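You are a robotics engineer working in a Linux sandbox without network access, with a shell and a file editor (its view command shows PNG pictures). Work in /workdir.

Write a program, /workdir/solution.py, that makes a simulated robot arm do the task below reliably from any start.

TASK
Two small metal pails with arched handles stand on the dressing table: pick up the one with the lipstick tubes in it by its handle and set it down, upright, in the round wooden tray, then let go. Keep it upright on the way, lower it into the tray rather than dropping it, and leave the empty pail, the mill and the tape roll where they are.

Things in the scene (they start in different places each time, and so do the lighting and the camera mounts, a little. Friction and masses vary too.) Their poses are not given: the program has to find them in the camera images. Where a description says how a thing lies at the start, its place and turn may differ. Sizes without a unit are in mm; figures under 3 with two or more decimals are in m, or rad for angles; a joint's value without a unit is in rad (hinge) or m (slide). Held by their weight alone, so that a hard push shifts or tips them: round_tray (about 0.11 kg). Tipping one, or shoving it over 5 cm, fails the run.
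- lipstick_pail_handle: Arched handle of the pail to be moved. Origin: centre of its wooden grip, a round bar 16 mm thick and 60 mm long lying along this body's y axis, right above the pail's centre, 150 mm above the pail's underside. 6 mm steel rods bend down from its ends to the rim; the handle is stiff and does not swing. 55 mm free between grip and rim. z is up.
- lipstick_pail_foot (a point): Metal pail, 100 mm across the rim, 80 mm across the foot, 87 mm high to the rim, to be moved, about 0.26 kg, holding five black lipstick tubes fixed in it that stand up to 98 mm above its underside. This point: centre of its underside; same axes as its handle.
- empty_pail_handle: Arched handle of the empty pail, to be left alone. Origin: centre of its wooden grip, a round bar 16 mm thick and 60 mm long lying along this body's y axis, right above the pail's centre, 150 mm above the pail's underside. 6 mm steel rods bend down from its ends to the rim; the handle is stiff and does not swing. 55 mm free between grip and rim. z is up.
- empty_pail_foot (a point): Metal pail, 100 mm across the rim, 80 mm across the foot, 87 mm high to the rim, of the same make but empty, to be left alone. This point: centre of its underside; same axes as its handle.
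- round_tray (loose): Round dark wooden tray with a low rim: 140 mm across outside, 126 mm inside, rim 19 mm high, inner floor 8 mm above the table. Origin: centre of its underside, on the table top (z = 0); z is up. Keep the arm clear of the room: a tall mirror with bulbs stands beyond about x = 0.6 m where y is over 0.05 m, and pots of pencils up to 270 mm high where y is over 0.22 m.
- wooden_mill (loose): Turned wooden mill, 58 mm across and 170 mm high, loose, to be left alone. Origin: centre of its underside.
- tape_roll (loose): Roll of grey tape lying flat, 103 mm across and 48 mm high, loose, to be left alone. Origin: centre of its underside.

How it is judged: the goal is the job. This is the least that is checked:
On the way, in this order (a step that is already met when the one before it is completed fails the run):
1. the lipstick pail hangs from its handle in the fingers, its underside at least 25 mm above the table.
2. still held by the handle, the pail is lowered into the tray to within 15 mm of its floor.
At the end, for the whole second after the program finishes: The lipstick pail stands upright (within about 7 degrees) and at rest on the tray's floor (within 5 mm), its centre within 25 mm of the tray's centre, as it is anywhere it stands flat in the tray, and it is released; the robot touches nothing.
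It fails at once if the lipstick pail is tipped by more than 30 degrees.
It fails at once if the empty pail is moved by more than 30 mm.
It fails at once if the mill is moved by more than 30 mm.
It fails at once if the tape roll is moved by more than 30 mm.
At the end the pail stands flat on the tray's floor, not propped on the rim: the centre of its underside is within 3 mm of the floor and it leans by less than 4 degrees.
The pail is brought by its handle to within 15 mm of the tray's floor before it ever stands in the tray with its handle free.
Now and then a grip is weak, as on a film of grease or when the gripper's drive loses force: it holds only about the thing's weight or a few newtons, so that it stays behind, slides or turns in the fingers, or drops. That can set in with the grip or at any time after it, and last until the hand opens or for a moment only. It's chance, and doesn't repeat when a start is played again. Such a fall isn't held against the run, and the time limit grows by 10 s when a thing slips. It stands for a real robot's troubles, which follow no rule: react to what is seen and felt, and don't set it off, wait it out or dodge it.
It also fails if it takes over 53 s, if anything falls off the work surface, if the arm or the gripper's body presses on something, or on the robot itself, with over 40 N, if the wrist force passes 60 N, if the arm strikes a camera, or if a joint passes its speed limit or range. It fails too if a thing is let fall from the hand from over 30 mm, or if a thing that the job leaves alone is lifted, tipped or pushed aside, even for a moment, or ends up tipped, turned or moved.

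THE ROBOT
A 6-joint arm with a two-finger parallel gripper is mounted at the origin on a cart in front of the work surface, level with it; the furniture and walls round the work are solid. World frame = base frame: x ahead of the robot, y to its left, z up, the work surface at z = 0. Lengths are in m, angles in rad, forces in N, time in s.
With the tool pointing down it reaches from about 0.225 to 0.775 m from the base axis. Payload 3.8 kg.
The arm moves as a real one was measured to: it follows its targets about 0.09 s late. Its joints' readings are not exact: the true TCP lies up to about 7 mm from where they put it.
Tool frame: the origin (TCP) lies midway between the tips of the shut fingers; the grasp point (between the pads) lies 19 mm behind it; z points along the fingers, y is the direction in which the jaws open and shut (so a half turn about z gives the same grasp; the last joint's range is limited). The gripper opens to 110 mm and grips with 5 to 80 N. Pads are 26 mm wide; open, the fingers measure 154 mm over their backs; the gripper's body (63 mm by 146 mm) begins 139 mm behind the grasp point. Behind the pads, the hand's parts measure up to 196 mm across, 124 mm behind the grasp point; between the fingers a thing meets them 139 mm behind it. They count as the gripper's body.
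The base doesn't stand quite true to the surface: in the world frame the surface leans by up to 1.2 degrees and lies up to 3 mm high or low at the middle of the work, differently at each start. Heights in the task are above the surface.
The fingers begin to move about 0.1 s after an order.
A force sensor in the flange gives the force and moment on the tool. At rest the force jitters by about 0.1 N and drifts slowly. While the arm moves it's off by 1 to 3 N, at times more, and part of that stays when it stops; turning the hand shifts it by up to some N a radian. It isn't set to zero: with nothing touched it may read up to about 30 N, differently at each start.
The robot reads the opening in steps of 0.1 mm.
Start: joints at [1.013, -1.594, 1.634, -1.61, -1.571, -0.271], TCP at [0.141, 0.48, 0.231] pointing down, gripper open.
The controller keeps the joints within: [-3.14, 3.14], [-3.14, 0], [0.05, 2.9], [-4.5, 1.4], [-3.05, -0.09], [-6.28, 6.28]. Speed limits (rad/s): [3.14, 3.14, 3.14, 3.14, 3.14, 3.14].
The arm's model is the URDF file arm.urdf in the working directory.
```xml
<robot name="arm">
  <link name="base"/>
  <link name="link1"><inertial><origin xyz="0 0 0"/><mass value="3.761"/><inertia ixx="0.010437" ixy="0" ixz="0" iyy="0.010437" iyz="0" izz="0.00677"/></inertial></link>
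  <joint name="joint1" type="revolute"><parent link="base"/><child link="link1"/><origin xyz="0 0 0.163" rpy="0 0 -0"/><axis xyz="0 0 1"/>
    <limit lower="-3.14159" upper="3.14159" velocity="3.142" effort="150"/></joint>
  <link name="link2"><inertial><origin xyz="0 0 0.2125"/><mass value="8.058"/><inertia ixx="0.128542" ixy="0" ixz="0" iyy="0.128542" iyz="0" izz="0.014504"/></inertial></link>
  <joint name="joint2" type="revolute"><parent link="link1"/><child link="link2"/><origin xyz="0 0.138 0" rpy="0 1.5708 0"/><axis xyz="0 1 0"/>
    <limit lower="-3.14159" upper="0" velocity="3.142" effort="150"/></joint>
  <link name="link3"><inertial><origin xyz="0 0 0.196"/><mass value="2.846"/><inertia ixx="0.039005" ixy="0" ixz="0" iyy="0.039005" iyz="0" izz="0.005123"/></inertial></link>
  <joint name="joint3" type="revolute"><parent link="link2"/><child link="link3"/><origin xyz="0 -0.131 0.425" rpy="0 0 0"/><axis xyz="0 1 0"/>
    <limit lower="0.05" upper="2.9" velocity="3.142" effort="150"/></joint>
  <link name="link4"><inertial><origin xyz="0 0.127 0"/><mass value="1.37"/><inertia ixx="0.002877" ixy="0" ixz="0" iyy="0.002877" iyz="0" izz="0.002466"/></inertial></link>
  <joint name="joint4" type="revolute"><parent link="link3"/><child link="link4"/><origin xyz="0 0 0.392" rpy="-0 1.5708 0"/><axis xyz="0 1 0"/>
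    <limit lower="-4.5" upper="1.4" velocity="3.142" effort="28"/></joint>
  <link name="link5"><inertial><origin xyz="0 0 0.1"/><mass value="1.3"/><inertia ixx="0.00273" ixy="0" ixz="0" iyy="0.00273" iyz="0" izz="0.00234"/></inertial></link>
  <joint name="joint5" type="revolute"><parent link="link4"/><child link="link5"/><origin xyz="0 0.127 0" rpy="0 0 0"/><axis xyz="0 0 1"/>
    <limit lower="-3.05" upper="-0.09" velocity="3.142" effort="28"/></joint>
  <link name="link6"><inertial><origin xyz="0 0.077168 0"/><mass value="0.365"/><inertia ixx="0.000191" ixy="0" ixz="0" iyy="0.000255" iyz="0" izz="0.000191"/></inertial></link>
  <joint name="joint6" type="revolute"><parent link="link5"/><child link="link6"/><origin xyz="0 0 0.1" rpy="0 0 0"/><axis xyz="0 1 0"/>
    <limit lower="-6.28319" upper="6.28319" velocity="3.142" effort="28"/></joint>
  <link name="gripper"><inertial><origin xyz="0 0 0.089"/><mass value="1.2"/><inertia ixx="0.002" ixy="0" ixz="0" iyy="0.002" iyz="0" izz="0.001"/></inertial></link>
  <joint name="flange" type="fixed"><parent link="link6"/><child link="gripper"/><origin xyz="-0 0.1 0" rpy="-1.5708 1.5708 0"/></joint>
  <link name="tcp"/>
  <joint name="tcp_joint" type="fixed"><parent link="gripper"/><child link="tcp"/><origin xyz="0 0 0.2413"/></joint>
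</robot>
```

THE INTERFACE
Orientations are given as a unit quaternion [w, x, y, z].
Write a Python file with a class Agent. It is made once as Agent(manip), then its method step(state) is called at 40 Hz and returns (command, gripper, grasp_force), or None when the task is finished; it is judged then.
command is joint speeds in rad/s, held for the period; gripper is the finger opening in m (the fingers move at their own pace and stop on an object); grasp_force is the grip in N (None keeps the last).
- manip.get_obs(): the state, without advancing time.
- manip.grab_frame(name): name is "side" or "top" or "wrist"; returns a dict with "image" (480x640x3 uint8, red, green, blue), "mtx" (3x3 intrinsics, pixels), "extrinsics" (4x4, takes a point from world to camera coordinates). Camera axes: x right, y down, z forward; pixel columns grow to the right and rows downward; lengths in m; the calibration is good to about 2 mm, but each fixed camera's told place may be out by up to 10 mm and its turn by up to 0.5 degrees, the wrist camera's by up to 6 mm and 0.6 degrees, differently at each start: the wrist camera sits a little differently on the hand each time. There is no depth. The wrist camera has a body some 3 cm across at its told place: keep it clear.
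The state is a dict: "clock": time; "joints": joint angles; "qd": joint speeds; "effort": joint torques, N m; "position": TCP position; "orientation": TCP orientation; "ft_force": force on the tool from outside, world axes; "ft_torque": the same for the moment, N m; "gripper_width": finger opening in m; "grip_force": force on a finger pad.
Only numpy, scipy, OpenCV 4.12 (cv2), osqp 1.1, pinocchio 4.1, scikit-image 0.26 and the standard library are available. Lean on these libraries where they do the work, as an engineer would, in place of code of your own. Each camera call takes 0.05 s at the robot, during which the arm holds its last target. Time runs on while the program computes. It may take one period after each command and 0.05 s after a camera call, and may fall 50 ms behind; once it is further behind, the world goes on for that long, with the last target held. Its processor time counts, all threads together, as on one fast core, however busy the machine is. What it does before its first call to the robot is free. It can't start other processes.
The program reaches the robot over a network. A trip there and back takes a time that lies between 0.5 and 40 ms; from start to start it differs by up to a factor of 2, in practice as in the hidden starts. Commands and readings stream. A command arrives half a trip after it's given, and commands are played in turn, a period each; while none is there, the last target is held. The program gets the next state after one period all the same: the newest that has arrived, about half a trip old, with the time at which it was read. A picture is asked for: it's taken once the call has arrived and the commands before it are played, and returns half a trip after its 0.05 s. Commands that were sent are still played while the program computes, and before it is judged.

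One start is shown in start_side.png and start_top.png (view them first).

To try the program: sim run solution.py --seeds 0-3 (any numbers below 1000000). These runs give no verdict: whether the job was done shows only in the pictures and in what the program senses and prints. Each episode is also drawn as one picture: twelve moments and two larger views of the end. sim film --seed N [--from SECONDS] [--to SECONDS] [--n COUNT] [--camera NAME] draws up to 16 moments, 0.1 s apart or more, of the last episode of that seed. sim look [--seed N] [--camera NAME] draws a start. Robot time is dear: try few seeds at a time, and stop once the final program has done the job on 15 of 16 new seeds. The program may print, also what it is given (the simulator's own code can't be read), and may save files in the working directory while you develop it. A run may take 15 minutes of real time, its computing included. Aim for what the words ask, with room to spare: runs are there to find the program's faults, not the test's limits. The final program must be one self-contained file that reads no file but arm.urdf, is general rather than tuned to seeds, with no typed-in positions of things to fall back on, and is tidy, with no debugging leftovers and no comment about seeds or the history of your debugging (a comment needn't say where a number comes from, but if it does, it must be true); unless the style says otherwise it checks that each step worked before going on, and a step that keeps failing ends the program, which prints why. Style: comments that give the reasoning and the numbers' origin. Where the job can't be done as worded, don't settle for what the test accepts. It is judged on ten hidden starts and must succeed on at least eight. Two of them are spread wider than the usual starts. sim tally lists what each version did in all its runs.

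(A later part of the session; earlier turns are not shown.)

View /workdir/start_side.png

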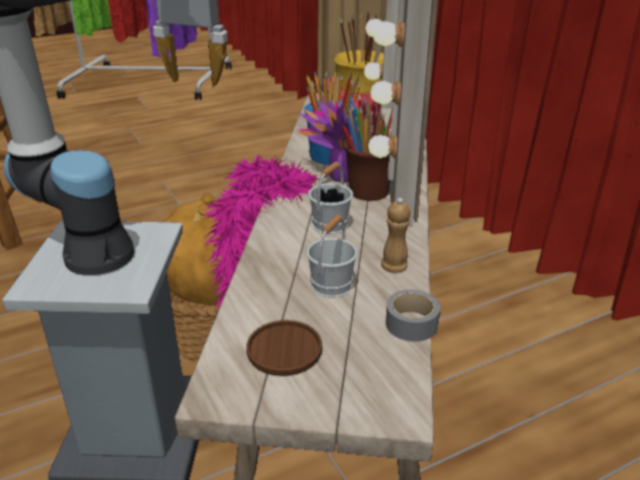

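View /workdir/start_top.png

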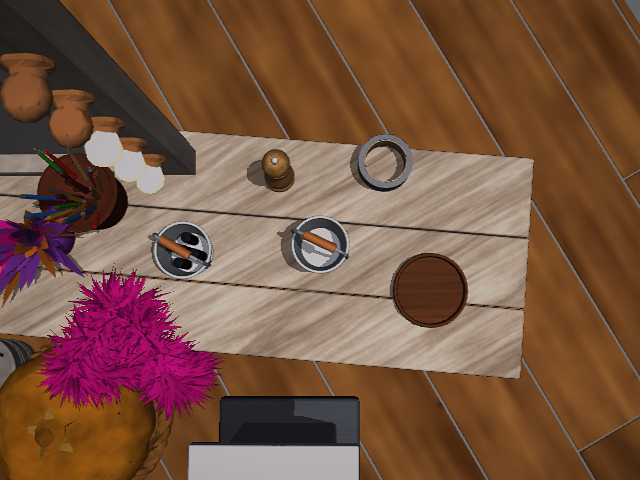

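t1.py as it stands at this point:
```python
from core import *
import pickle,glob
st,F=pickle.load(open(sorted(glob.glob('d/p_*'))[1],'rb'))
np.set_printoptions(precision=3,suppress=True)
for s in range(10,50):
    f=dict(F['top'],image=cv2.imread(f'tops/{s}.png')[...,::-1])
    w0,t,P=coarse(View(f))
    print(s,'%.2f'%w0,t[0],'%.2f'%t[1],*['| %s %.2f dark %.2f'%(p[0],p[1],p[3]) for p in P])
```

```bash
cd /workdir; cat > solution.py <<'E'
"""Carry the lipstick pail by its handle into the round tray.

The top camera finds the things and the free table between them. Its told pose
can put them 2 cm out, so the wrist camera measures tray and pail again from
close by. The pail is pinched by its grip, carried low round whatever is in the
way, lowered until the force sensor feels the tray, released and looked at once
more. If it slips on the way, it is found again and picked up anew.

Units are m, rad, N and s. Sizes are the task's unless a comment says otherwise.
"""
import itertools
import os
from typing import NamedTuple

import cv2
import numpy as np
import pinocchio as pin
from scipy import ndimage
from scipy.interpolate import make_interp_spline
from scipy.optimize import least_squares
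from scipy.spatial.transform import Rotation
from skimage.graph import MCP_Geometric
from skimage.morphology import convex_hull_image

cv2.setNumThreads(1)  # The time of all threads is counted, so more of them gain nothing.

PERIOD = 1 / 40
TIME_LIMIT = 53.0
UP = np.array([0.0, 0.0, 1.0])

# The things.
RIM_R, RIM_Z, FOOT_R = 0.050, 0.087, 0.040
GRIP_R, GRIP_HALF, GRIP_Z = 0.008, 0.030, 0.150
PAIL_R = RIM_R + 0.006  # With the handle's 6 mm rods.
TRAY_R, TRAY_RIM_Z, TRAY_FLOOR_Z = 0.070, 0.019, 0.008
MILL_Z = 0.170  # The tallest thing that can be in the way.
MIRROR_X, MIRROR_Y = 0.60, 0.05
POTS_Y, POTS_Z = 0.22, 0.27

# The hand.
PAD_HALF = 0.013
OPENING = 0.060  # 22 mm of play each side of the grip, yet the tips stay within the rim.
GRIP_DEPTH = 0.022  # Grip behind the tips: 3 mm past the grasp point, as slips go outward.
GRIP_FORCE = 30.0  # Over ten times the pail's weight, so that it doesn't swing on the round bar.
STANDOFF = 0.100  # Looking from this far back keeps the tips 4 cm or more above the mill.
# Corners of the gripper's body and of the camera on it, in the tool frame.
HAND_CORNERS = np.array(
    list(itertools.product((-0.032, 0.032), (-0.073, 0.073), (-0.143, -0.241)))
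    + list(itertools.product((-0.080,), (-0.022, 0.022), (-0.207, -0.237))))

# The job.
CARRY_Z = 0.050  # Clears the tray's rim even if the grip slides down to the fingertips.
OVERHEAD_Z = MILL_Z + 0.030  # Only for when there is no way round.
FLAT_TILT = np.radians(4.5)  # Propped on the rim it leans by 11/80 = 8 degrees or more.
BUMP_FORCE = 15.0  # Above the sensor's error in motion, far below the 40 N limit.
TOUCH_FORCE = 3.5  # The pail's 2.6 N taken off the hand, and a light press.
ATTEMPTS = 4

CELL = 0.002  # Plan views: about one pixel of the top camera.


class StepFailed(Exception):
    """A check didn't hold; the message says which."""


# ---------------------------------------------------------------- pictures

class Grid:
    """A horizontal raster in world x (first index) and y."""

    def __init__(self, low, high):
        self.low = np.asarray(low, float)
        self.shape = tuple(np.round((np.asarray(high) - self.low) / CELL).astype(int) + 1)
        self.xy = self.low + CELL * np.moveaxis(np.indices(self.shape), 0, -1)

    def cell(self, xy):
        index = np.round((xy - self.low) / CELL).astype(int)
        return tuple(np.clip(index, 0, np.array(self.shape) - 1))

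    def distance(self, xy):
        return np.linalg.norm(self.xy - xy, axis=2)


class View:
    """A picture with its camera, optionally moved by `shift` from its told place.

    Ratios of colours hardly change in shadow. In the sample pictures the
    "warmth" log(red/blue) is near 0 on metal, 0.3 on the table and 0.6 to 1.2
    on grips, tray, mill and floor. The "yellowness" log(green/blue) is about 1
    on the fingers and negative on the pink boa.
    """

    def __init__(self, frame, shift=np.zeros(3)):
        self.mtx = np.asarray(frame["mtx"])
        extrinsics = np.asarray(frame["extrinsics"])
        self.rotation = extrinsics[:3, :3]
        self.place = shift - self.rotation.T @ extrinsics[:3, 3]
        # The blur and the small offset keep noise in dark pixels out of the ratios.
        self.rgb = cv2.GaussianBlur(frame["image"].astype(np.float32), (0, 0), 0.7) + 4
        self.warmth = np.log(self.rgb[..., 0] / self.rgb[..., 2])
        self.yellowness = np.log(self.rgb[..., 1] / self.rgb[..., 2])

    def project(self, points):
        h = (points - self.place) @ (self.mtx @ self.rotation).T
        return h[..., :2] / h[..., 2:]

    def plan(self, channel, grid, z):
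        """The channel as it would look from straight above if all lay at height z."""
        return sample(channel, self.project(np.dstack([grid.xy, np.full(grid.shape, z)])))


def sample(channel, pixels):
    return cv2.remap(channel, pixels.astype(np.float32), None, cv2.INTER_LINEAR,
                     borderMode=cv2.BORDER_REPLICATE)


def ring_mean(plan, inner, outer):
    """For each cell, the mean over a ring around it."""
    n = int(outer / CELL) + 1
    radius = CELL * np.hypot(*np.mgrid[-n:n + 1, -n:n + 1])
    kernel = ((radius >= inner) & (radius <= outer)).astype(np.float32)
    return cv2.filter2D(plan.astype(np.float32), -1, kernel / kernel.sum())


def peak(score):
    return np.unravel_index(score.argmax(), score.shape)


def wood_plan(view, grid, z, table_warmth):
    return ((view.plan(view.warmth, grid, z) > table_warmth + 0.17)
            & (view.plan(view.yellowness, grid, z) > 0))


def spot_tray(view, grid, table_warmth):
    """Rough pose of the tray: a wooden disc of its size with no wood around it."""
    wood = wood_plan(view, grid, TRAY_RIM_Z, table_warmth)
    score = ring_mean(wood, 0, TRAY_R - 0.004) - ring_mean(wood, TRAY_R + 0.004, TRAY_R + 0.014)
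    score[grid.xy[..., 1] > POTS_Y] = 0  # One of the pots is round and brown too.
    best = peak(score)
    if score[best] < 0.5:
        raise StepFailed("no tray in the top picture")
    return pin.SE3(np.eye(3), np.append(grid.xy[best], 0.0))


def spot_pails(view, grid, table_warmth, allowed):
    """Rough poses of up to two pails: metal rings with a wooden grip over the middle."""
    metal = np.clip((table_warmth - view.plan(view.warmth, grid, RIM_Z)) / 0.15, 0, 1)
    wood = wood_plan(view, grid, GRIP_Z, table_warmth)
    score = (ring_mean(metal, RIM_R - 0.012, RIM_R - 0.002)
             - ring_mean(metal, RIM_R + 0.004, RIM_R + 0.012))
    # A grip covers 34 % of the circle through its ends. The tape roll is a grey
    # ring as well, but it has no grip and is hollow.
    score *= (ring_mean(wood, 0, GRIP_HALF) > 0.15) & (ring_mean(metal, 0, 0.032) > 0.25) & allowed
    poses = []
    while len(poses) < 2 and score.max() > 0.4:
        centre = grid.xy[peak(score)]
        distance = grid.distance(centre)
        score[distance < 2 * FOOT_R] = 0
        blobs, _ = ndimage.label(wood & (distance < GRIP_HALF))
        grip = grid.xy[blobs == np.bincount(blobs[blobs > 0]).argmax()]
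        along = np.linalg.eigh(np.cov(grip.T))[1][:, 1]
        poses.append(pin.SE3(turn(UP * np.arctan2(-along[0], along[1])), np.append(centre, 0.0)))
    return poses


def darkness(view, pail):
    """How many times darker than its rim the darkest twentieth of a pail's inside is."""
    centre = pail.act(UP * RIM_Z)
    grid = Grid(centre[:2] - PAIL_R, centre[:2] + PAIL_R)
    light = view.plan(view.rgb, grid, centre[2]).mean(axis=2)
    radius = grid.distance(centre[:2])
    rim = np.percentile(light[abs(radius - RIM_R + 0.002) < 0.004], 75)
    return rim / np.percentile(light[radius < 0.035], 5)


class Outline(NamedTuple):
    """Places on a thing's silhouette, in its own frame."""
    points: np.ndarray  # (n, k, 3): of each k, the one that shows outermost is the silhouette.
    normals: np.ndarray  # (n, 3), outward.
    signs: np.ndarray  # (n,): +1 where the outside is warmer than the thing, else -1.


def round_outline(foot_r, top_r, height, sign):
    angles = np.linspace(0, 2 * np.pi, 72, endpoint=False)
    normals = np.column_stack([np.cos(angles), np.sin(angles), np.zeros_like(angles)])
    points = [normals * (foot_r + s * (top_r - foot_r)) + UP * s * height
              for s in np.linspace(0, 1, 5)]
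    return Outline(np.stack(points, axis=1), normals, np.full(len(angles), sign))


def pail_outline():
    """The body's outline, then the grip's two sides and two ends."""
    points, normals = [], []
    for side in (-1, 1):
        for y in np.linspace(-0.026, 0.026, 10):
            points.append([(side * GRIP_R * np.cos(a), y, GRIP_Z + GRIP_R * np.sin(a))
                           for a in np.linspace(-0.6, 0.6, 5)])
            normals.append((side, 0, 0))
        for x in (-0.0055, -0.0045, 0.0045, 0.0055):  # Beside the rod that leaves the end.
            points.append([(x, side * GRIP_HALF, GRIP_Z + s * np.sqrt(GRIP_R ** 2 - x ** 2))
                           for s in np.linspace(-1, 1, 5)])
            normals.append((0, side, 0))
    grip = points, normals, np.full(len(points), -1)
    return Outline(*map(np.concatenate, zip(round_outline(FOOT_R, RIM_R, RIM_Z, 1), grip)))


PAIL_OUTLINE = pail_outline()
TRAY_OUTLINE = round_outline(TRAY_R, TRAY_R, TRAY_RIM_Z, -1)


def find_edges(view, pixels, directions, signs, reach, table_warmth):
    """Offsets along the directions to the thing's edge, and whether there is one."""
    step, gap = 0.25, 8  # Colours are compared 8 samples = 2 pixels to either side.
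    offsets = step * np.arange(-reach / step - gap, reach / step + gap + 1)
    rgb = sample(view.rgb, pixels[:, None] + offsets[:, None] * directions[:, None])
    warmth = np.log(rgb[..., 0] / rgb[..., 2])
    inside, outside = warmth[:, :-2 * gap], warmth[:, 2 * gap:]
    # Metal must be cooler than the table and wood warmer, and differ from what is beyond.
    own_colour = signs[:, None] * (table_warmth - inside) > np.where(signs > 0, 0.08, 0.17)[:, None]
    contrast = signs[:, None] * (outside - inside) * own_colour
    # Any clear edge will do equally well; of several, the nearest is the likeliest.
    merit = np.minimum(contrast, 0.2) + 0.05 * contrast - 0.004 * abs(offsets[gap:-gap])
    rows, best = np.arange(len(pixels)), merit.argmax(axis=1)
    # The edge is where the colour is half of each side's. Halfway in warmth would
    # lie towards the darker side and falsify the size, which gives the distance.
    window = rgb[rows[:, None], best[:, None] + np.arange(2 * gap + 1)]
    mix = window[:, 0] + window[:, -1]
    excess = np.log(window[..., 0] / window[..., 2] * (mix[:, 2] / mix[:, 0])[:, None])
    within = np.clip(0.5 - signs[:, None] * excess / 0.02, 0, 1).sum(axis=1)
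    return offsets[best] + step * (within - 0.5), contrast[rows, best] > 0.12


def fit_outline(view, outline, pose, freedoms, table_warmth):
    """Refine the first `freedoms` of (x, y, z, three turns) so that the outline meets
    the picture's edges. Returns the pose and which places matched within 1.2 pixels."""
    def moved(change):
        change = np.pad(change, (0, 6 - freedoms))
        return pin.SE3(turn(change[3:]) @ pose.rotation, pose.translation + change[:3])

    def misses(change):
        return np.sum((view.project(place(moved(change), points)) - edges) * directions, axis=1)

    for reach in (14, 8, 4, 3):
        options = view.project(place(pose, outline.points))
        directions = view.project(place(pose, outline.points[:, 2] + 0.001 * outline.normals))
        directions -= options[:, 2]
        directions /= np.linalg.norm(directions, axis=1, keepdims=True)
        outermost = (np.arange(len(options)),
                     np.einsum("nkj,nj->nk", options, directions).argmax(axis=1))
        points, pixels = outline.points[outermost], options[outermost]
        offsets, found = find_edges(view, pixels, directions, outline.signs, reach, table_warmth)
        edges = pixels + offsets[:, None] * directions
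        # The second part holds still whatever the visible edges leave undecided.
        scale = np.array([0.01, 0.01, 0.01, 0.1, 0.1, 0.1])[:freedoms]
        change = least_squares(lambda c: np.append(misses(c)[found], 0.3 * c / scale),
                               np.zeros(freedoms), x_scale=scale, loss="cauchy",
                               f_scale=reach / 6, max_nfev=12).x
        pose, matched = moved(change), found & (abs(misses(change)) < 1.2)
    return pose, matched


def fit_pail(view, guess, table_warmth):
    pose, matched = fit_outline(view, PAIL_OUTLINE, guess, 6, table_warmth)
    # The fingers can hide nearly half the body's 72 places and most of the grip's 28.
    if matched[:72].sum() < 24 or matched[72:].sum() < 4:
        raise StepFailed("the pail's outline doesn't match the wrist picture")
    return pose


def camera_error(view, hand, opening):
    """Shift of the wrist camera (tool frame) that puts the fingertips where they are seen.

    The tips' corners on the camera's side are the fingers' topmost points in the
    picture. The told pose can be off by 6 mm + 0.6 degrees, or 13 pixels there.
    """
    corners = np.array([(-PAD_HALF, side * opening / 2, 0) for side in (-1, 1)])
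    told = view.project(place(hand, corners))
    seen = []
    for pixel, other in zip(told, told[::-1]):
        window = pixel + np.moveaxis(np.mgrid[-20:20:0.25, -20:20:0.25], 0, -1)
        finger = ndimage.binary_opening(sample(view.yellowness, window) > 0.65, iterations=2)
        if not finger.any():
            raise StepFailed("the fingertips aren't seen")
        inward = np.sign(other[0] - pixel[0])
        area = window[finger]
        top = area[np.argmax(inward * area[:, 0] - area[:, 1]), 1]
        below = area[(area[:, 1] > top + 2) & (area[:, 1] < top + 6), 0]
        seen.append((inward * np.max(inward * below, initial=-1e3), top))
    fit = least_squares(lambda shift: (view.project(place(hand, corners - shift)) - seen).ravel(),
                        np.zeros(3), x_scale=0.001)
    if np.linalg.norm(fit.x) > 0.015 or abs(fit.fun).max() > 2.5:
        raise StepFailed("the fingertips aren't where they can be")
    return fit.x


class Survey:
    """The scene in the top picture, taken while the arm is out of the way."""

    def __init__(self, frame):
        view = View(frame)
        self.grid = grid = Grid((0.2, -0.7), (0.8, 0.3))  # The reach ahead, up to the pots.
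        warmth = view.plan(view.warmth, grid, 0.0)
        not_pink = view.plan(view.yellowness, grid, 0.0) > -0.05
        self.table_warmth = np.median(warmth[(warmth > 0.1) & (warmth < 0.7) & not_pink])
        self.tray = spot_tray(view, grid, self.table_warmth)
        pails = spot_pails(view, grid, self.table_warmth, grid.xy[..., 1] < POTS_Y)
        if len(pails) < 2:
            raise StepFailed("fewer than two pails in the top picture")
        empty, self.pail = sorted(pails, key=lambda pail: darkness(view, pail))

        # Bare table has the table's colour; the closing fills the seams between planks.
        bare = (abs(warmth - self.table_warmth) < 0.13) & not_pink
        bare = ndimage.binary_opening(bare, iterations=2)
        bare = ndimage.binary_closing(bare, iterations=3)
        blobs, _ = ndimage.label(bare)
        table = convex_hull_image(blobs == np.bincount(blobs[bare]).argmax())
        # The table's ragged border is no obstacle, nor are the tray and the pail itself,
        # whose higher parts show displaced away from the camera.
        blocked = ndimage.binary_erosion(table, iterations=4) & ~bare
        blocked &= grid.distance(self.tray.translation[:2]) > TRAY_R + 0.010
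        for z, radius in ((0, FOOT_R), (RIM_Z, PAIL_R), (0.125, RIM_R)):
            ray = self.pail.act(UP * z) - view.place
            blocked &= grid.distance((view.place - ray * view.place[2] / ray[2])[:2]) > radius + 0.008
        blocked = ndimage.binary_opening(blocked, iterations=2)
        blocked |= grid.distance(empty.translation[:2]) < PAIL_R
        blocked |= grid.xy[..., 1] > POTS_Y
        self.to_obstacle = CELL * ndimage.distance_transform_edt(~blocked)
        self.to_edge = CELL * ndimage.distance_transform_edt(table)

    def route(self, start, goal):
        """Waypoints (x, y) of a low way between two places, or None if there is none."""
        grid = self.grid
        cost = np.ones(grid.shape)
        # 20 mm beside the pail, and its foot wholly over the table in case it drops.
        for room, least in ((self.to_obstacle, PAIL_R + 0.020), (self.to_edge, FOOT_R + 0.010)):
            cost += (np.maximum(least + 0.030 - room, 0) / 0.015) ** 2
            needed = np.full(grid.shape, least)
            for end in (start, goal):  # An end may be tighter; the way must widen from it.
                needed = np.minimum(needed, room[grid.cell(end)] - 0.003 + 0.2 * grid.distance(end))
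            cost[room < needed] = np.inf
        search = MCP_Geometric(cost)
        total, _ = search.find_costs([grid.cell(start)], [grid.cell(goal)])
        if not np.isfinite(total[grid.cell(goal)]):
            return None
        cells = grid.xy[tuple(np.transpose(search.traceback(grid.cell(goal))))]
        if len(cells) < 20:
            return np.array([start, goal])
        # Smooth out the raster's stairs; mirroring through the ends keeps those in place.
        padded = np.pad(cells, ((40, 40), (0, 0)), mode="reflect", reflect_type="odd")
        smooth = ndimage.gaussian_filter1d(padded, 10, axis=0)[40:-40]
        return np.vstack([start, smooth[8:-8:8], goal])


# ---------------------------------------------------------------- geometry

def turn(vector):
    return pin.exp3(np.asarray(vector, float))


def place(pose, points):
    return points @ pose.rotation.T + pose.translation


def shifted(pose, vector):
    return pin.SE3(pose.rotation, pose.translation + vector)


def tilt(pail):
    """The rotation vector that takes the vertical to the pail's axis."""
    return Rotation.align_vectors([pail.rotation[:, 2]], [UP])[0].as_rotvec()


def grasp_pose(grip, rotation):
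    return pin.SE3(rotation, grip + GRIP_DEPTH * rotation[:, 2])


def backed_off(hand):
    return shifted(hand, -STANDOFF * hand.rotation[:, 2])


def intrusion(hand):
    """How far the hand reaches into the mirror's or the pots' space, widened by 15 mm."""
    x, y, z = place(hand, HAND_CORNERS).T
    depth = np.maximum(np.minimum(x - MIRROR_X, y - MIRROR_Y), np.minimum(y - POTS_Y, POTS_Z - z))
    return max(depth.max() + 0.015, 0.0)


def choose_rotation(pail, tray, present, may_flip):
    """The hand's rotation for the whole carry, with the jaws across the grip.

    It points straight down unless the pail or the tray is so near the mirror that
    the hand must lean away; the round grip can be pinched at a slant just as well.
    """
    along = turn(-tilt(pail)) @ pail.rotation[:, 1]
    uprights = [np.column_stack([x, np.cross(-UP, x), -UP]) for x in (along, -along)]
    uprights.sort(key=lambda rotation: -rotation[:, 0] @ present[:, 0])
    leans = [angle * np.array(axis) for angle in np.radians([0, 7, 14, 21])
             for axis in ((0, -1, 0), (0.7, -0.7, 0), (1, 0, 0))]  # Top towards -x, both, -y.
    options = []
    for flipped, upright in enumerate(uprights if may_flip else uprights[:1]):
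        for lean in leans:
            rotation = turn(lean) @ upright
            depth = sum(intrusion(grasp_pose(thing.act(UP * GRIP_Z), rotation))
                        for thing in (pail, tray))
            # Small prices on leaning and on the longer turn decide between clear options.
            options.append((depth + 0.02 * np.linalg.norm(lean) + 0.001 * flipped, rotation))
    return min(options, key=lambda option: option[0])[1]


class Arm:
    def __init__(self):
        beside = os.path.join(os.path.dirname(os.path.abspath(__file__)), "arm.urdf")
        self.model = pin.buildModelFromUrdf(beside if os.path.exists(beside) else "arm.urdf")
        self.data = self.model.createData()
        self.tcp = self.model.getFrameId("tcp")

    def pose(self, joints):
        pin.framesForwardKinematics(self.model, self.data, joints)
        return self.data.oMf[self.tcp].copy()

    def solve(self, pose, joints):
        """Joints for a pose close to that of `joints`, by Newton steps."""
        for _ in range(3):
            error = pin.log6(self.pose(joints).actInv(pose)).vector
            jacobian = pin.computeFrameJacobian(self.model, self.data, joints, self.tcp)
            joints = joints + np.linalg.solve(jacobian, error)
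        return joints


# ---------------------------------------------------------------- the job

class Agent:
    """The job is a generator: each yield is one period's joint speeds."""

    def __init__(self, manip):
        self.manip = manip
        self.arm = Arm()
        self.state = None
        self.target = None  # Joint targets: the sum of the speeds sent so far.
        self.opening = OPENING
        self.holding = False
        self.survey = None
        self.camera_shift = np.zeros(3)
        self.pail = self.tray = None  # Latest poses, with the origin on the underside.
        self.survey_error = None  # What to add to the top camera's (x, y).
        self.job = self.run()

    def step(self, state):
        self.state = state
        try:
            return next(self.job), self.opening, GRIP_FORCE
        except StopIteration:
            return None
        except StepFailed as failure:
            print(f"Giving up: {failure}.")
            return None

    # Motion.

    @property
    def hand(self):
        return self.arm.pose(self.target)

    def advance(self, pose):
        """One period's joint speeds that bring the target to the pose."""
        joints = self.arm.solve(pose, self.target)
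        speeds = (joints - self.target) / PERIOD
        if abs(speeds).max() > 2.9:  # The limit is 3.14.
            raise StepFailed("a joint would have to turn too fast")
        self.target = joints
        return speeds

    def wait(self, seconds):
        for _ in range(round(seconds / PERIOD)):
            yield np.zeros(6)

    def move(self, goal, speed, via=()):
        """Go smoothly through `via` to the goal, at most at about `speed`.
        Brakes and fails on a bump, or when the pail leaves the fingers."""
        start = self.hand
        points = np.array([start.translation, *via, goal.translation])
        legs = np.linalg.norm(np.diff(points, axis=0), axis=1) + 1e-6
        curve = make_interp_spline(np.append(0, np.cumsum(legs)) / legs.sum(), points,
                                   k=min(2, len(legs)))
        twist = pin.log3(goal.rotation @ start.rotation.T)
        # A minimum-jerk move peaks at 1.875 times its mean speed and accelerates by at
        # most 5.8 length / time^2; the hand turns at up to 1.5 rad/s.
        duration = max(1.875 * legs.sum() / speed, 1.875 * np.linalg.norm(twist) / 1.5,
                       np.sqrt(5.8 * legs.sum() / (0.6 if self.holding else 1.5)), 0.2)
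        usual_force = np.array(self.state["ft_force"])
        phase, pace, trouble = 0.0, 1.0, None
        while phase < 1 and pace > 0:
            phase = min(phase + pace * PERIOD / duration, 1.0)
            s = phase ** 3 * (10 - 15 * phase + 6 * phase ** 2)
            yield self.advance(pin.SE3(turn(s * twist) @ start.rotation, curve(s)))
            # The sensor's zero wanders as the hand moves, so follow it over half a second.
            jump = self.state["ft_force"] - usual_force
            usual_force += jump * PERIOD / 0.5
            if np.linalg.norm(jump) > BUMP_FORCE:
                trouble = trouble or "the hand bumped into something"
            if self.holding and not self.grip_between_fingers():
                trouble = trouble or "the pail slipped out of the fingers"
            if trouble:
                pace -= 0.25
        if trouble:
            raise StepFailed(trouble)

    def set_fingers(self, opening):
        """Order an opening and wait until the fingers have stopped."""
        self.opening = opening
        yield from self.wait(0.25)  # They start about 0.1 s after the order arrives.
        for _ in range(15):
            before = self.state["gripper_width"]
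            yield from self.wait(0.1)
            if abs(self.state["gripper_width"] - before) < 0.0003:
                break

    def grip_between_fingers(self):
        return abs(self.state["gripper_width"] - 2 * GRIP_R) < 0.007

    # Looking.

    def look(self):
        yield from self.wait(0.25)  # The arm is 0.09 s late, and the network adds to that.
        return View(self.manip.grab_frame("wrist"), self.hand.rotation @ self.camera_shift)

    def locate_pail(self, view):
        """Find the standing pail within 8 cm of where it last was; the other is farther."""
        last = self.pail.translation[:2]
        grid = Grid(last - 0.15, last + 0.15)
        spotted = spot_pails(view, grid, self.survey.table_warmth, grid.distance(last) < 0.08)
        if not spotted:
            raise StepFailed("the pail isn't seen standing below the hand")
        self.pail = fit_pail(view, spotted[0], self.survey.table_warmth)

    def track_pail(self, view, in_hand):
        """Measure the held pail, starting from its last pose in the hand."""
        self.pail = fit_pail(view, self.hand * in_hand, self.survey.table_warmth)
        return self.hand.actInv(self.pail)

    def track_tray(self, view):
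        """Follow the loose tray, if enough of it shows past the pail and the fingers."""
        tray, matched = fit_outline(view, TRAY_OUTLINE, self.tray, 2, self.survey.table_warmth)
        if matched.sum() >= 18:
            self.tray = tray

    def pail_is_in_tray(self):
        # Standing flat, the foot has 63 - 40 = 23 mm of play. On the rim it is 11 mm higher.
        offset = self.pail.translation - self.tray.act(UP * TRAY_FLOOR_Z)
        return (np.linalg.norm(offset[:2]) < 0.023 and abs(offset[2]) < 0.007
                and np.linalg.norm(tilt(self.pail)) < FLAT_TILT)

    # Steps.

    def run(self):
        self.target = np.array(self.state["joints"], float)
        self.survey = Survey(self.manip.grab_frame("top"))
        yield from self.measure_scene()
        for attempt in range(1, ATTEMPTS + 1):
            try:
                in_hand = yield from self.grasp()
                in_hand = yield from self.lift(in_hand)
                yield from self.carry(in_hand)
                yield from self.lower_into_tray(in_hand)
                yield from self.release()
                yield from self.check_result()
                print(f"The pail stands in the tray after {self.state['clock']:.1f} s.")
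                return
            except StepFailed as failure:
                print(f"Attempt {attempt} failed at {self.state['clock']:.1f} s: {failure}.")
                yield from self.recover()
        raise StepFailed(f"the pail wasn't set down properly in {ATTEMPTS} attempts")

    def measure_scene(self):
        """Measure the tray, the wrist camera's mount and the pail from close by."""
        survey = self.survey
        rotation = choose_rotation(survey.pail, survey.tray, self.hand.rotation, may_flip=True)

        def viewpoint(thing):
            return backed_off(grasp_pose(thing.act(UP * GRIP_Z), rotation))

        # Swing in higher than the pots, and finish turning 20 cm short of the mirror.
        x, y, _ = viewpoint(survey.tray).translation
        entry = np.array([min(x, MIRROR_X - 0.2), np.clip(y, -0.1, 0.1), POTS_Z + 0.03])
        halfway = (self.hand.translation + entry) / 2
        halfway[2] = POTS_Z + 0.05
        yield from self.move(pin.SE3(rotation, entry), 0.5, via=[halfway])
        yield from self.move(viewpoint(survey.tray), 0.4)
        view = yield from self.look()
        tray = survey.tray
        for _ in range(2):  # The first guess can be farther off than one fit's search.
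            tray, matched = fit_outline(view, TRAY_OUTLINE, tray, 3, survey.table_warmth)
        if matched.sum() < 30:
            raise StepFailed("the tray's outline doesn't match the wrist picture")

        # The top camera's error is nearly the same at the pail.
        self.pail = shifted(survey.pail, (tray.translation - survey.tray.translation) * (1, 1, 0))
        yield from self.move(viewpoint(self.pail), 0.4)
        view = yield from self.look()
        self.camera_shift = camera_error(view, self.hand, self.state["gripper_width"])
        self.tray = shifted(tray, rotation @ self.camera_shift)
        self.survey_error = (self.tray.translation - survey.tray.translation)[:2]

    def grasp(self):
        """From above the pail, pinch its grip. Returns the pail's pose in the hand."""
        for _ in range(3):  # Measure from nearly where the descent begins.
            view = yield from self.look()
            self.locate_pail(view)
            rotation = choose_rotation(self.pail, self.tray, self.hand.rotation, may_flip=False)
            if np.linalg.norm(tilt(self.pail)) > FLAT_TILT:  # Dropped onto the tray's rim.
                rotation = turn(tilt(self.pail)) @ rotation
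            goal = grasp_pose(self.pail.act(UP * GRIP_Z), rotation)
            correction = self.hand.actInv(backed_off(goal))
            yield from self.move(backed_off(goal), 0.2)
            if np.linalg.norm(correction.translation) < 0.02:
                break
        if darkness(view, self.pail) < 2.5:
            raise StepFailed("no lipsticks show in the pail below the hand")
        yield from self.move(goal, 0.2)
        yield from self.wait(0.1)
        yield from self.set_fingers(0.0)
        if not self.grip_between_fingers():
            raise StepFailed("the fingers didn't close on the grip")
        self.holding = True
        return self.hand.actInv(self.pail)

    def lift(self, in_hand):
        """Raise the pail upright and check that it hangs as it was gripped."""
        lean = tilt(self.pail)
        level = turn(-lean) if np.linalg.norm(lean) > FLAT_TILT else np.eye(3)
        raised = pin.SE3(level @ self.pail.rotation, self.pail.translation + UP * CARRY_Z)
        yield from self.move(raised * in_hand.inverse(), 0.1)
        view = yield from self.look()
        if not self.grip_between_fingers():
            raise StepFailed("the pail slipped out of the fingers")
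        hanging = self.track_pail(view, in_hand)
        if np.linalg.norm(hanging.act(UP * GRIP_Z) - in_hand.act(UP * GRIP_Z)) > 0.008:
            raise StepFailed("the pail slid in the fingers")
        return hanging

    def carry(self, in_hand):
        """Bring the pail over the tray: low if there is a way, so that a slip does no harm."""
        start, goal = self.pail.translation.copy(), self.tray.translation + UP * CARRY_Z
        hand = self.hand
        route = self.survey.route(start[:2] - self.survey_error, goal[:2] - self.survey_error)
        try:
            if route is None:
                over = UP * (OVERHEAD_Z - CARRY_Z)
                yield from self.move(shifted(hand, over), 0.2)
                yield from self.move(shifted(hand, goal - start + over), 0.25)
                yield from self.move(shifted(hand, goal - start), 0.2)
            else:  # The height follows the table's slope from one end to the other.
                feet = np.column_stack([route + self.survey_error,
                                        np.linspace(start[2], goal[2], len(route))])
                yield from self.move(shifted(hand, goal - start), 0.2,
                                     via=hand.translation + feet[1:-1] - start)
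        finally:
            self.pail = self.hand * in_hand

    def lower_into_tray(self, in_hand):
        view = yield from self.look()
        self.track_pail(view, in_hand)
        self.track_tray(view)
        # Go freely to 12 mm above the floor, which is more than the camera's error.
        near = self.tray.act(UP * (TRAY_FLOOR_Z + 0.012))
        yield from self.move(shifted(self.hand, near - self.pail.translation), 0.08)
        yield from self.touch_down(0.024)
        if not self.grip_between_fingers():
            raise StepFailed("the pail slipped out of the fingers")
        view = yield from self.look()
        self.track_pail(view, in_hand)
        if not self.pail_is_in_tray():
            raise StepFailed("the pail didn't come down flat on the tray's floor")

    def touch_down(self, depth):
        """Sink until the pail is supported, by `depth` at most."""
        speed = 0.012  # With about 0.15 s of delay in all, this overshoots by 2 mm.
        yield from self.wait(0.2)
        forces = []
        for _ in range(round(depth / (speed * PERIOD))):
            forces.append(self.state["ft_force"][2])
            if forces[-1] - np.median(forces[-40:]) > TOUCH_FORCE:
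                break
            yield self.advance(shifted(self.hand, -UP * speed * PERIOD))

    def release(self):
        """Open, and withdraw along the fingers to where the pail can be looked at."""
        self.holding = False
        yield from self.set_fingers(OPENING)
        if self.state["gripper_width"] < OPENING - 0.01:
            raise StepFailed("the fingers didn't open")
        hand = self.hand
        rise = self.tray.translation[2] + GRIP_Z - GRIP_DEPTH + STANDOFF - hand.translation[2]
        axis = hand.rotation[:, 2]
        yield from self.move(shifted(hand, axis * max(rise, 0) / axis[2]), 0.2)

    def check_result(self):
        view = yield from self.look()
        self.locate_pail(view)
        self.track_tray(view)
        if not self.pail_is_in_tray():
            raise StepFailed("the released pail doesn't stand flat in the tray")

    def recover(self):
        """Put the pail down if it is still held, and get back to looking at it."""
        if self.holding and self.grip_between_fingers():
            height = self.pail.translation[2] - self.tray.translation[2]
            yield from self.touch_down(height + 0.015)
        yield from self.release()
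E
cat > t2.py <<'E'
from solution import *
import pickle,glob,time,sys
np.set_printoptions(precision=4,suppress=True)
for p in sorted(glob.glob('d/w_*')):
    fr,log=pickle.load(open(p,'rb'))
    t=time.time();S=Survey(fr[0][1]);print('survey',time.time()-t,S.tray.translation,S.pail.translation)
    A=Arm()
    for k,(st,f) in enumerate(fr[1:]):
        v=View(f);H=A.pose(st['joints'])
        try: sh=camera_error(v,H,st['gripper_width'])
        except StepFailed as e: print(e); sh=np.zeros(3)
        v=View(f,H.rotation@sh);t=time.time()
        if k<2: P,m=fit_outline(v,TRAY_OUTLINE,S.tray,3,S.table_warmth);print(sh,P.translation,m.sum(),time.time()-t)
        else:
            P,m=fit_outline(v,PAIL_OUTLINE,S.pail,6,S.table_warmth);print(sh,P.translation,np.degrees(tilt(P)),m[:72].sum(),m[72:].sum(),darkness(v,P),time.time()-t)
st,F=pickle.load(open(sorted(glob.glob('d/p_*'))[1],'rb'))
I=[]
for s in range(10,50):
    f=dict(F['top'],image=cv2.imread(f'tops/{s}.png')[...,::-1]);v=View(f)
    try:S=Survey(f)
    except StepFailed as e: print(s,e);continue
    ps=spot_pails(v,S.grid,S.table_warmth,S.grid.xy[...,1]<.22)
    r=S.route(S.pail.translation[:2],S.tray.translation[:2])
    print(s,np.sort([darkness(v,p) for p in ps]).round(1),r is not None)
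    im=v.plan(cv2.imread(f'tops/{s}.png'),S.grid,0)
    im[S.to_obstacle==0]=im[S.to_obstacle==0]//2+np.uint8([127,0,0]); im[(S.to_edge>0)&(S.to_edge<.003)]=(0,255,255)
    px=lambda p:tuple(int(a) for a in S.grid.cell(p)[::-1])
    if r is not None: cv2.polylines(im,[np.int32([px(p) for p in r])],False,(0,255,0),2)
    cv2.circle(im,px(S.pail.translation[:2]),25,(0,0,255),1)
    im=im[::-1,::-1][10:275,20:412].copy();cv2.putText(im,str(s),(5,20),0,.7,(255,255,255),2);I.append(im)
I+=[I[0]*0]*(40-len(I))
cv2.imwrite('m.png',np.vstack([np.hstack(I[i:i+5]) for i in range(0,40,5)]))
E
python t2.py
```

View /workdir/m.png

```text
survey 0.13669443130493164 [ 0.578 -0.33   0.   ] [ 0.43  -0.068  0.   ]
[-0.0031 -0.0002  0.0098] [ 0.5765 -0.3255 -0.0102] 72 0.009914636611938477
[-0.0036 -0.      0.0085] [ 0.5782 -0.3239 -0.0089] 72 0.009219169616699219
[-0.0039 -0.0001  0.0075] [ 0.4279 -0.0666  0.0067] [-1.2728 -2.3811  0.    ] 67 21 10.938097 0.017210721969604492
[-0.0035  0.0002  0.0089] [ 0.4277 -0.067   0.0036] [-1.2696 -2.2337  0.    ] 63 21 12.317969 0.01825261116027832
survey 0.12221193313598633 [0.496 0.062 0.   ] [ 0.424 -0.114  0.   ]
[-0.0033 -0.0053  0.0059] [ 0.5043  0.0642 -0.0163] 72 0.009320259094238281
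[-0.0039 -0.0056  0.0029] [ 0.5034  0.0623 -0.0144] 68 0.008831024169921875
[-0.0036 -0.0052  0.006 ] [ 0.4267 -0.1129  0.0036] [-2.0322  0.6316  0.    ] 64 22 12.77297 0.018704652786254883
[-0.0035 -0.0053  0.0054] [ 0.4271 -0.1131  0.0026] [-2.2427  0.6944  0.    ] 59 21 13.313523 0.017421960830688477
10 [2.2 4.5] True
11 [2.6 9.2] True
12 [2.5 5.7] True
13 [2.2 5.1] True
14 [2.9 9.5] True
15 [2.6 4.1] True
16 [ 2.8 18.1] True
17 [2.5 4. ] True
18 [ 2.3 13.5] True
19 [ 2.1 15.4] True
20 [2.1 7.3] True
21 [2.4 5.8] True
22 [ 2.8 13.4] True
23 [2.6 6.5] True
24 [ 3.  13.7] False
25 [2.4 3.8] True
26 [2.3 6.1] True
27 [ 2.5 12.4] False
28 [2.7 5.6] True
29 [2.7 8.6] True
30 [2.5 5.3] True
31 [ 3.4 18.1] True
32 [3.2 8.8] True
33 [ 2.3 14.9] False
34 [2.  4.1] True
35 [1.9 4.4] False
36 [2.4 4.8] True
37 [ 2.9 16.2] True
38 [2.6 3.8] True
39 [ 2.9 18.8] True
40 [2.1 5.3] False
41 [2.  6.2] True
42 [2.3 3.5] True
43 [ 3. 17.] True
44 [2.4 6.1] True
45 [ 2.6 16.2] True
46 [3.  7.3] True
47 [2.3 7.2] True
48 [ 2.6 16.7] True
49 [2.  5.7] False
```

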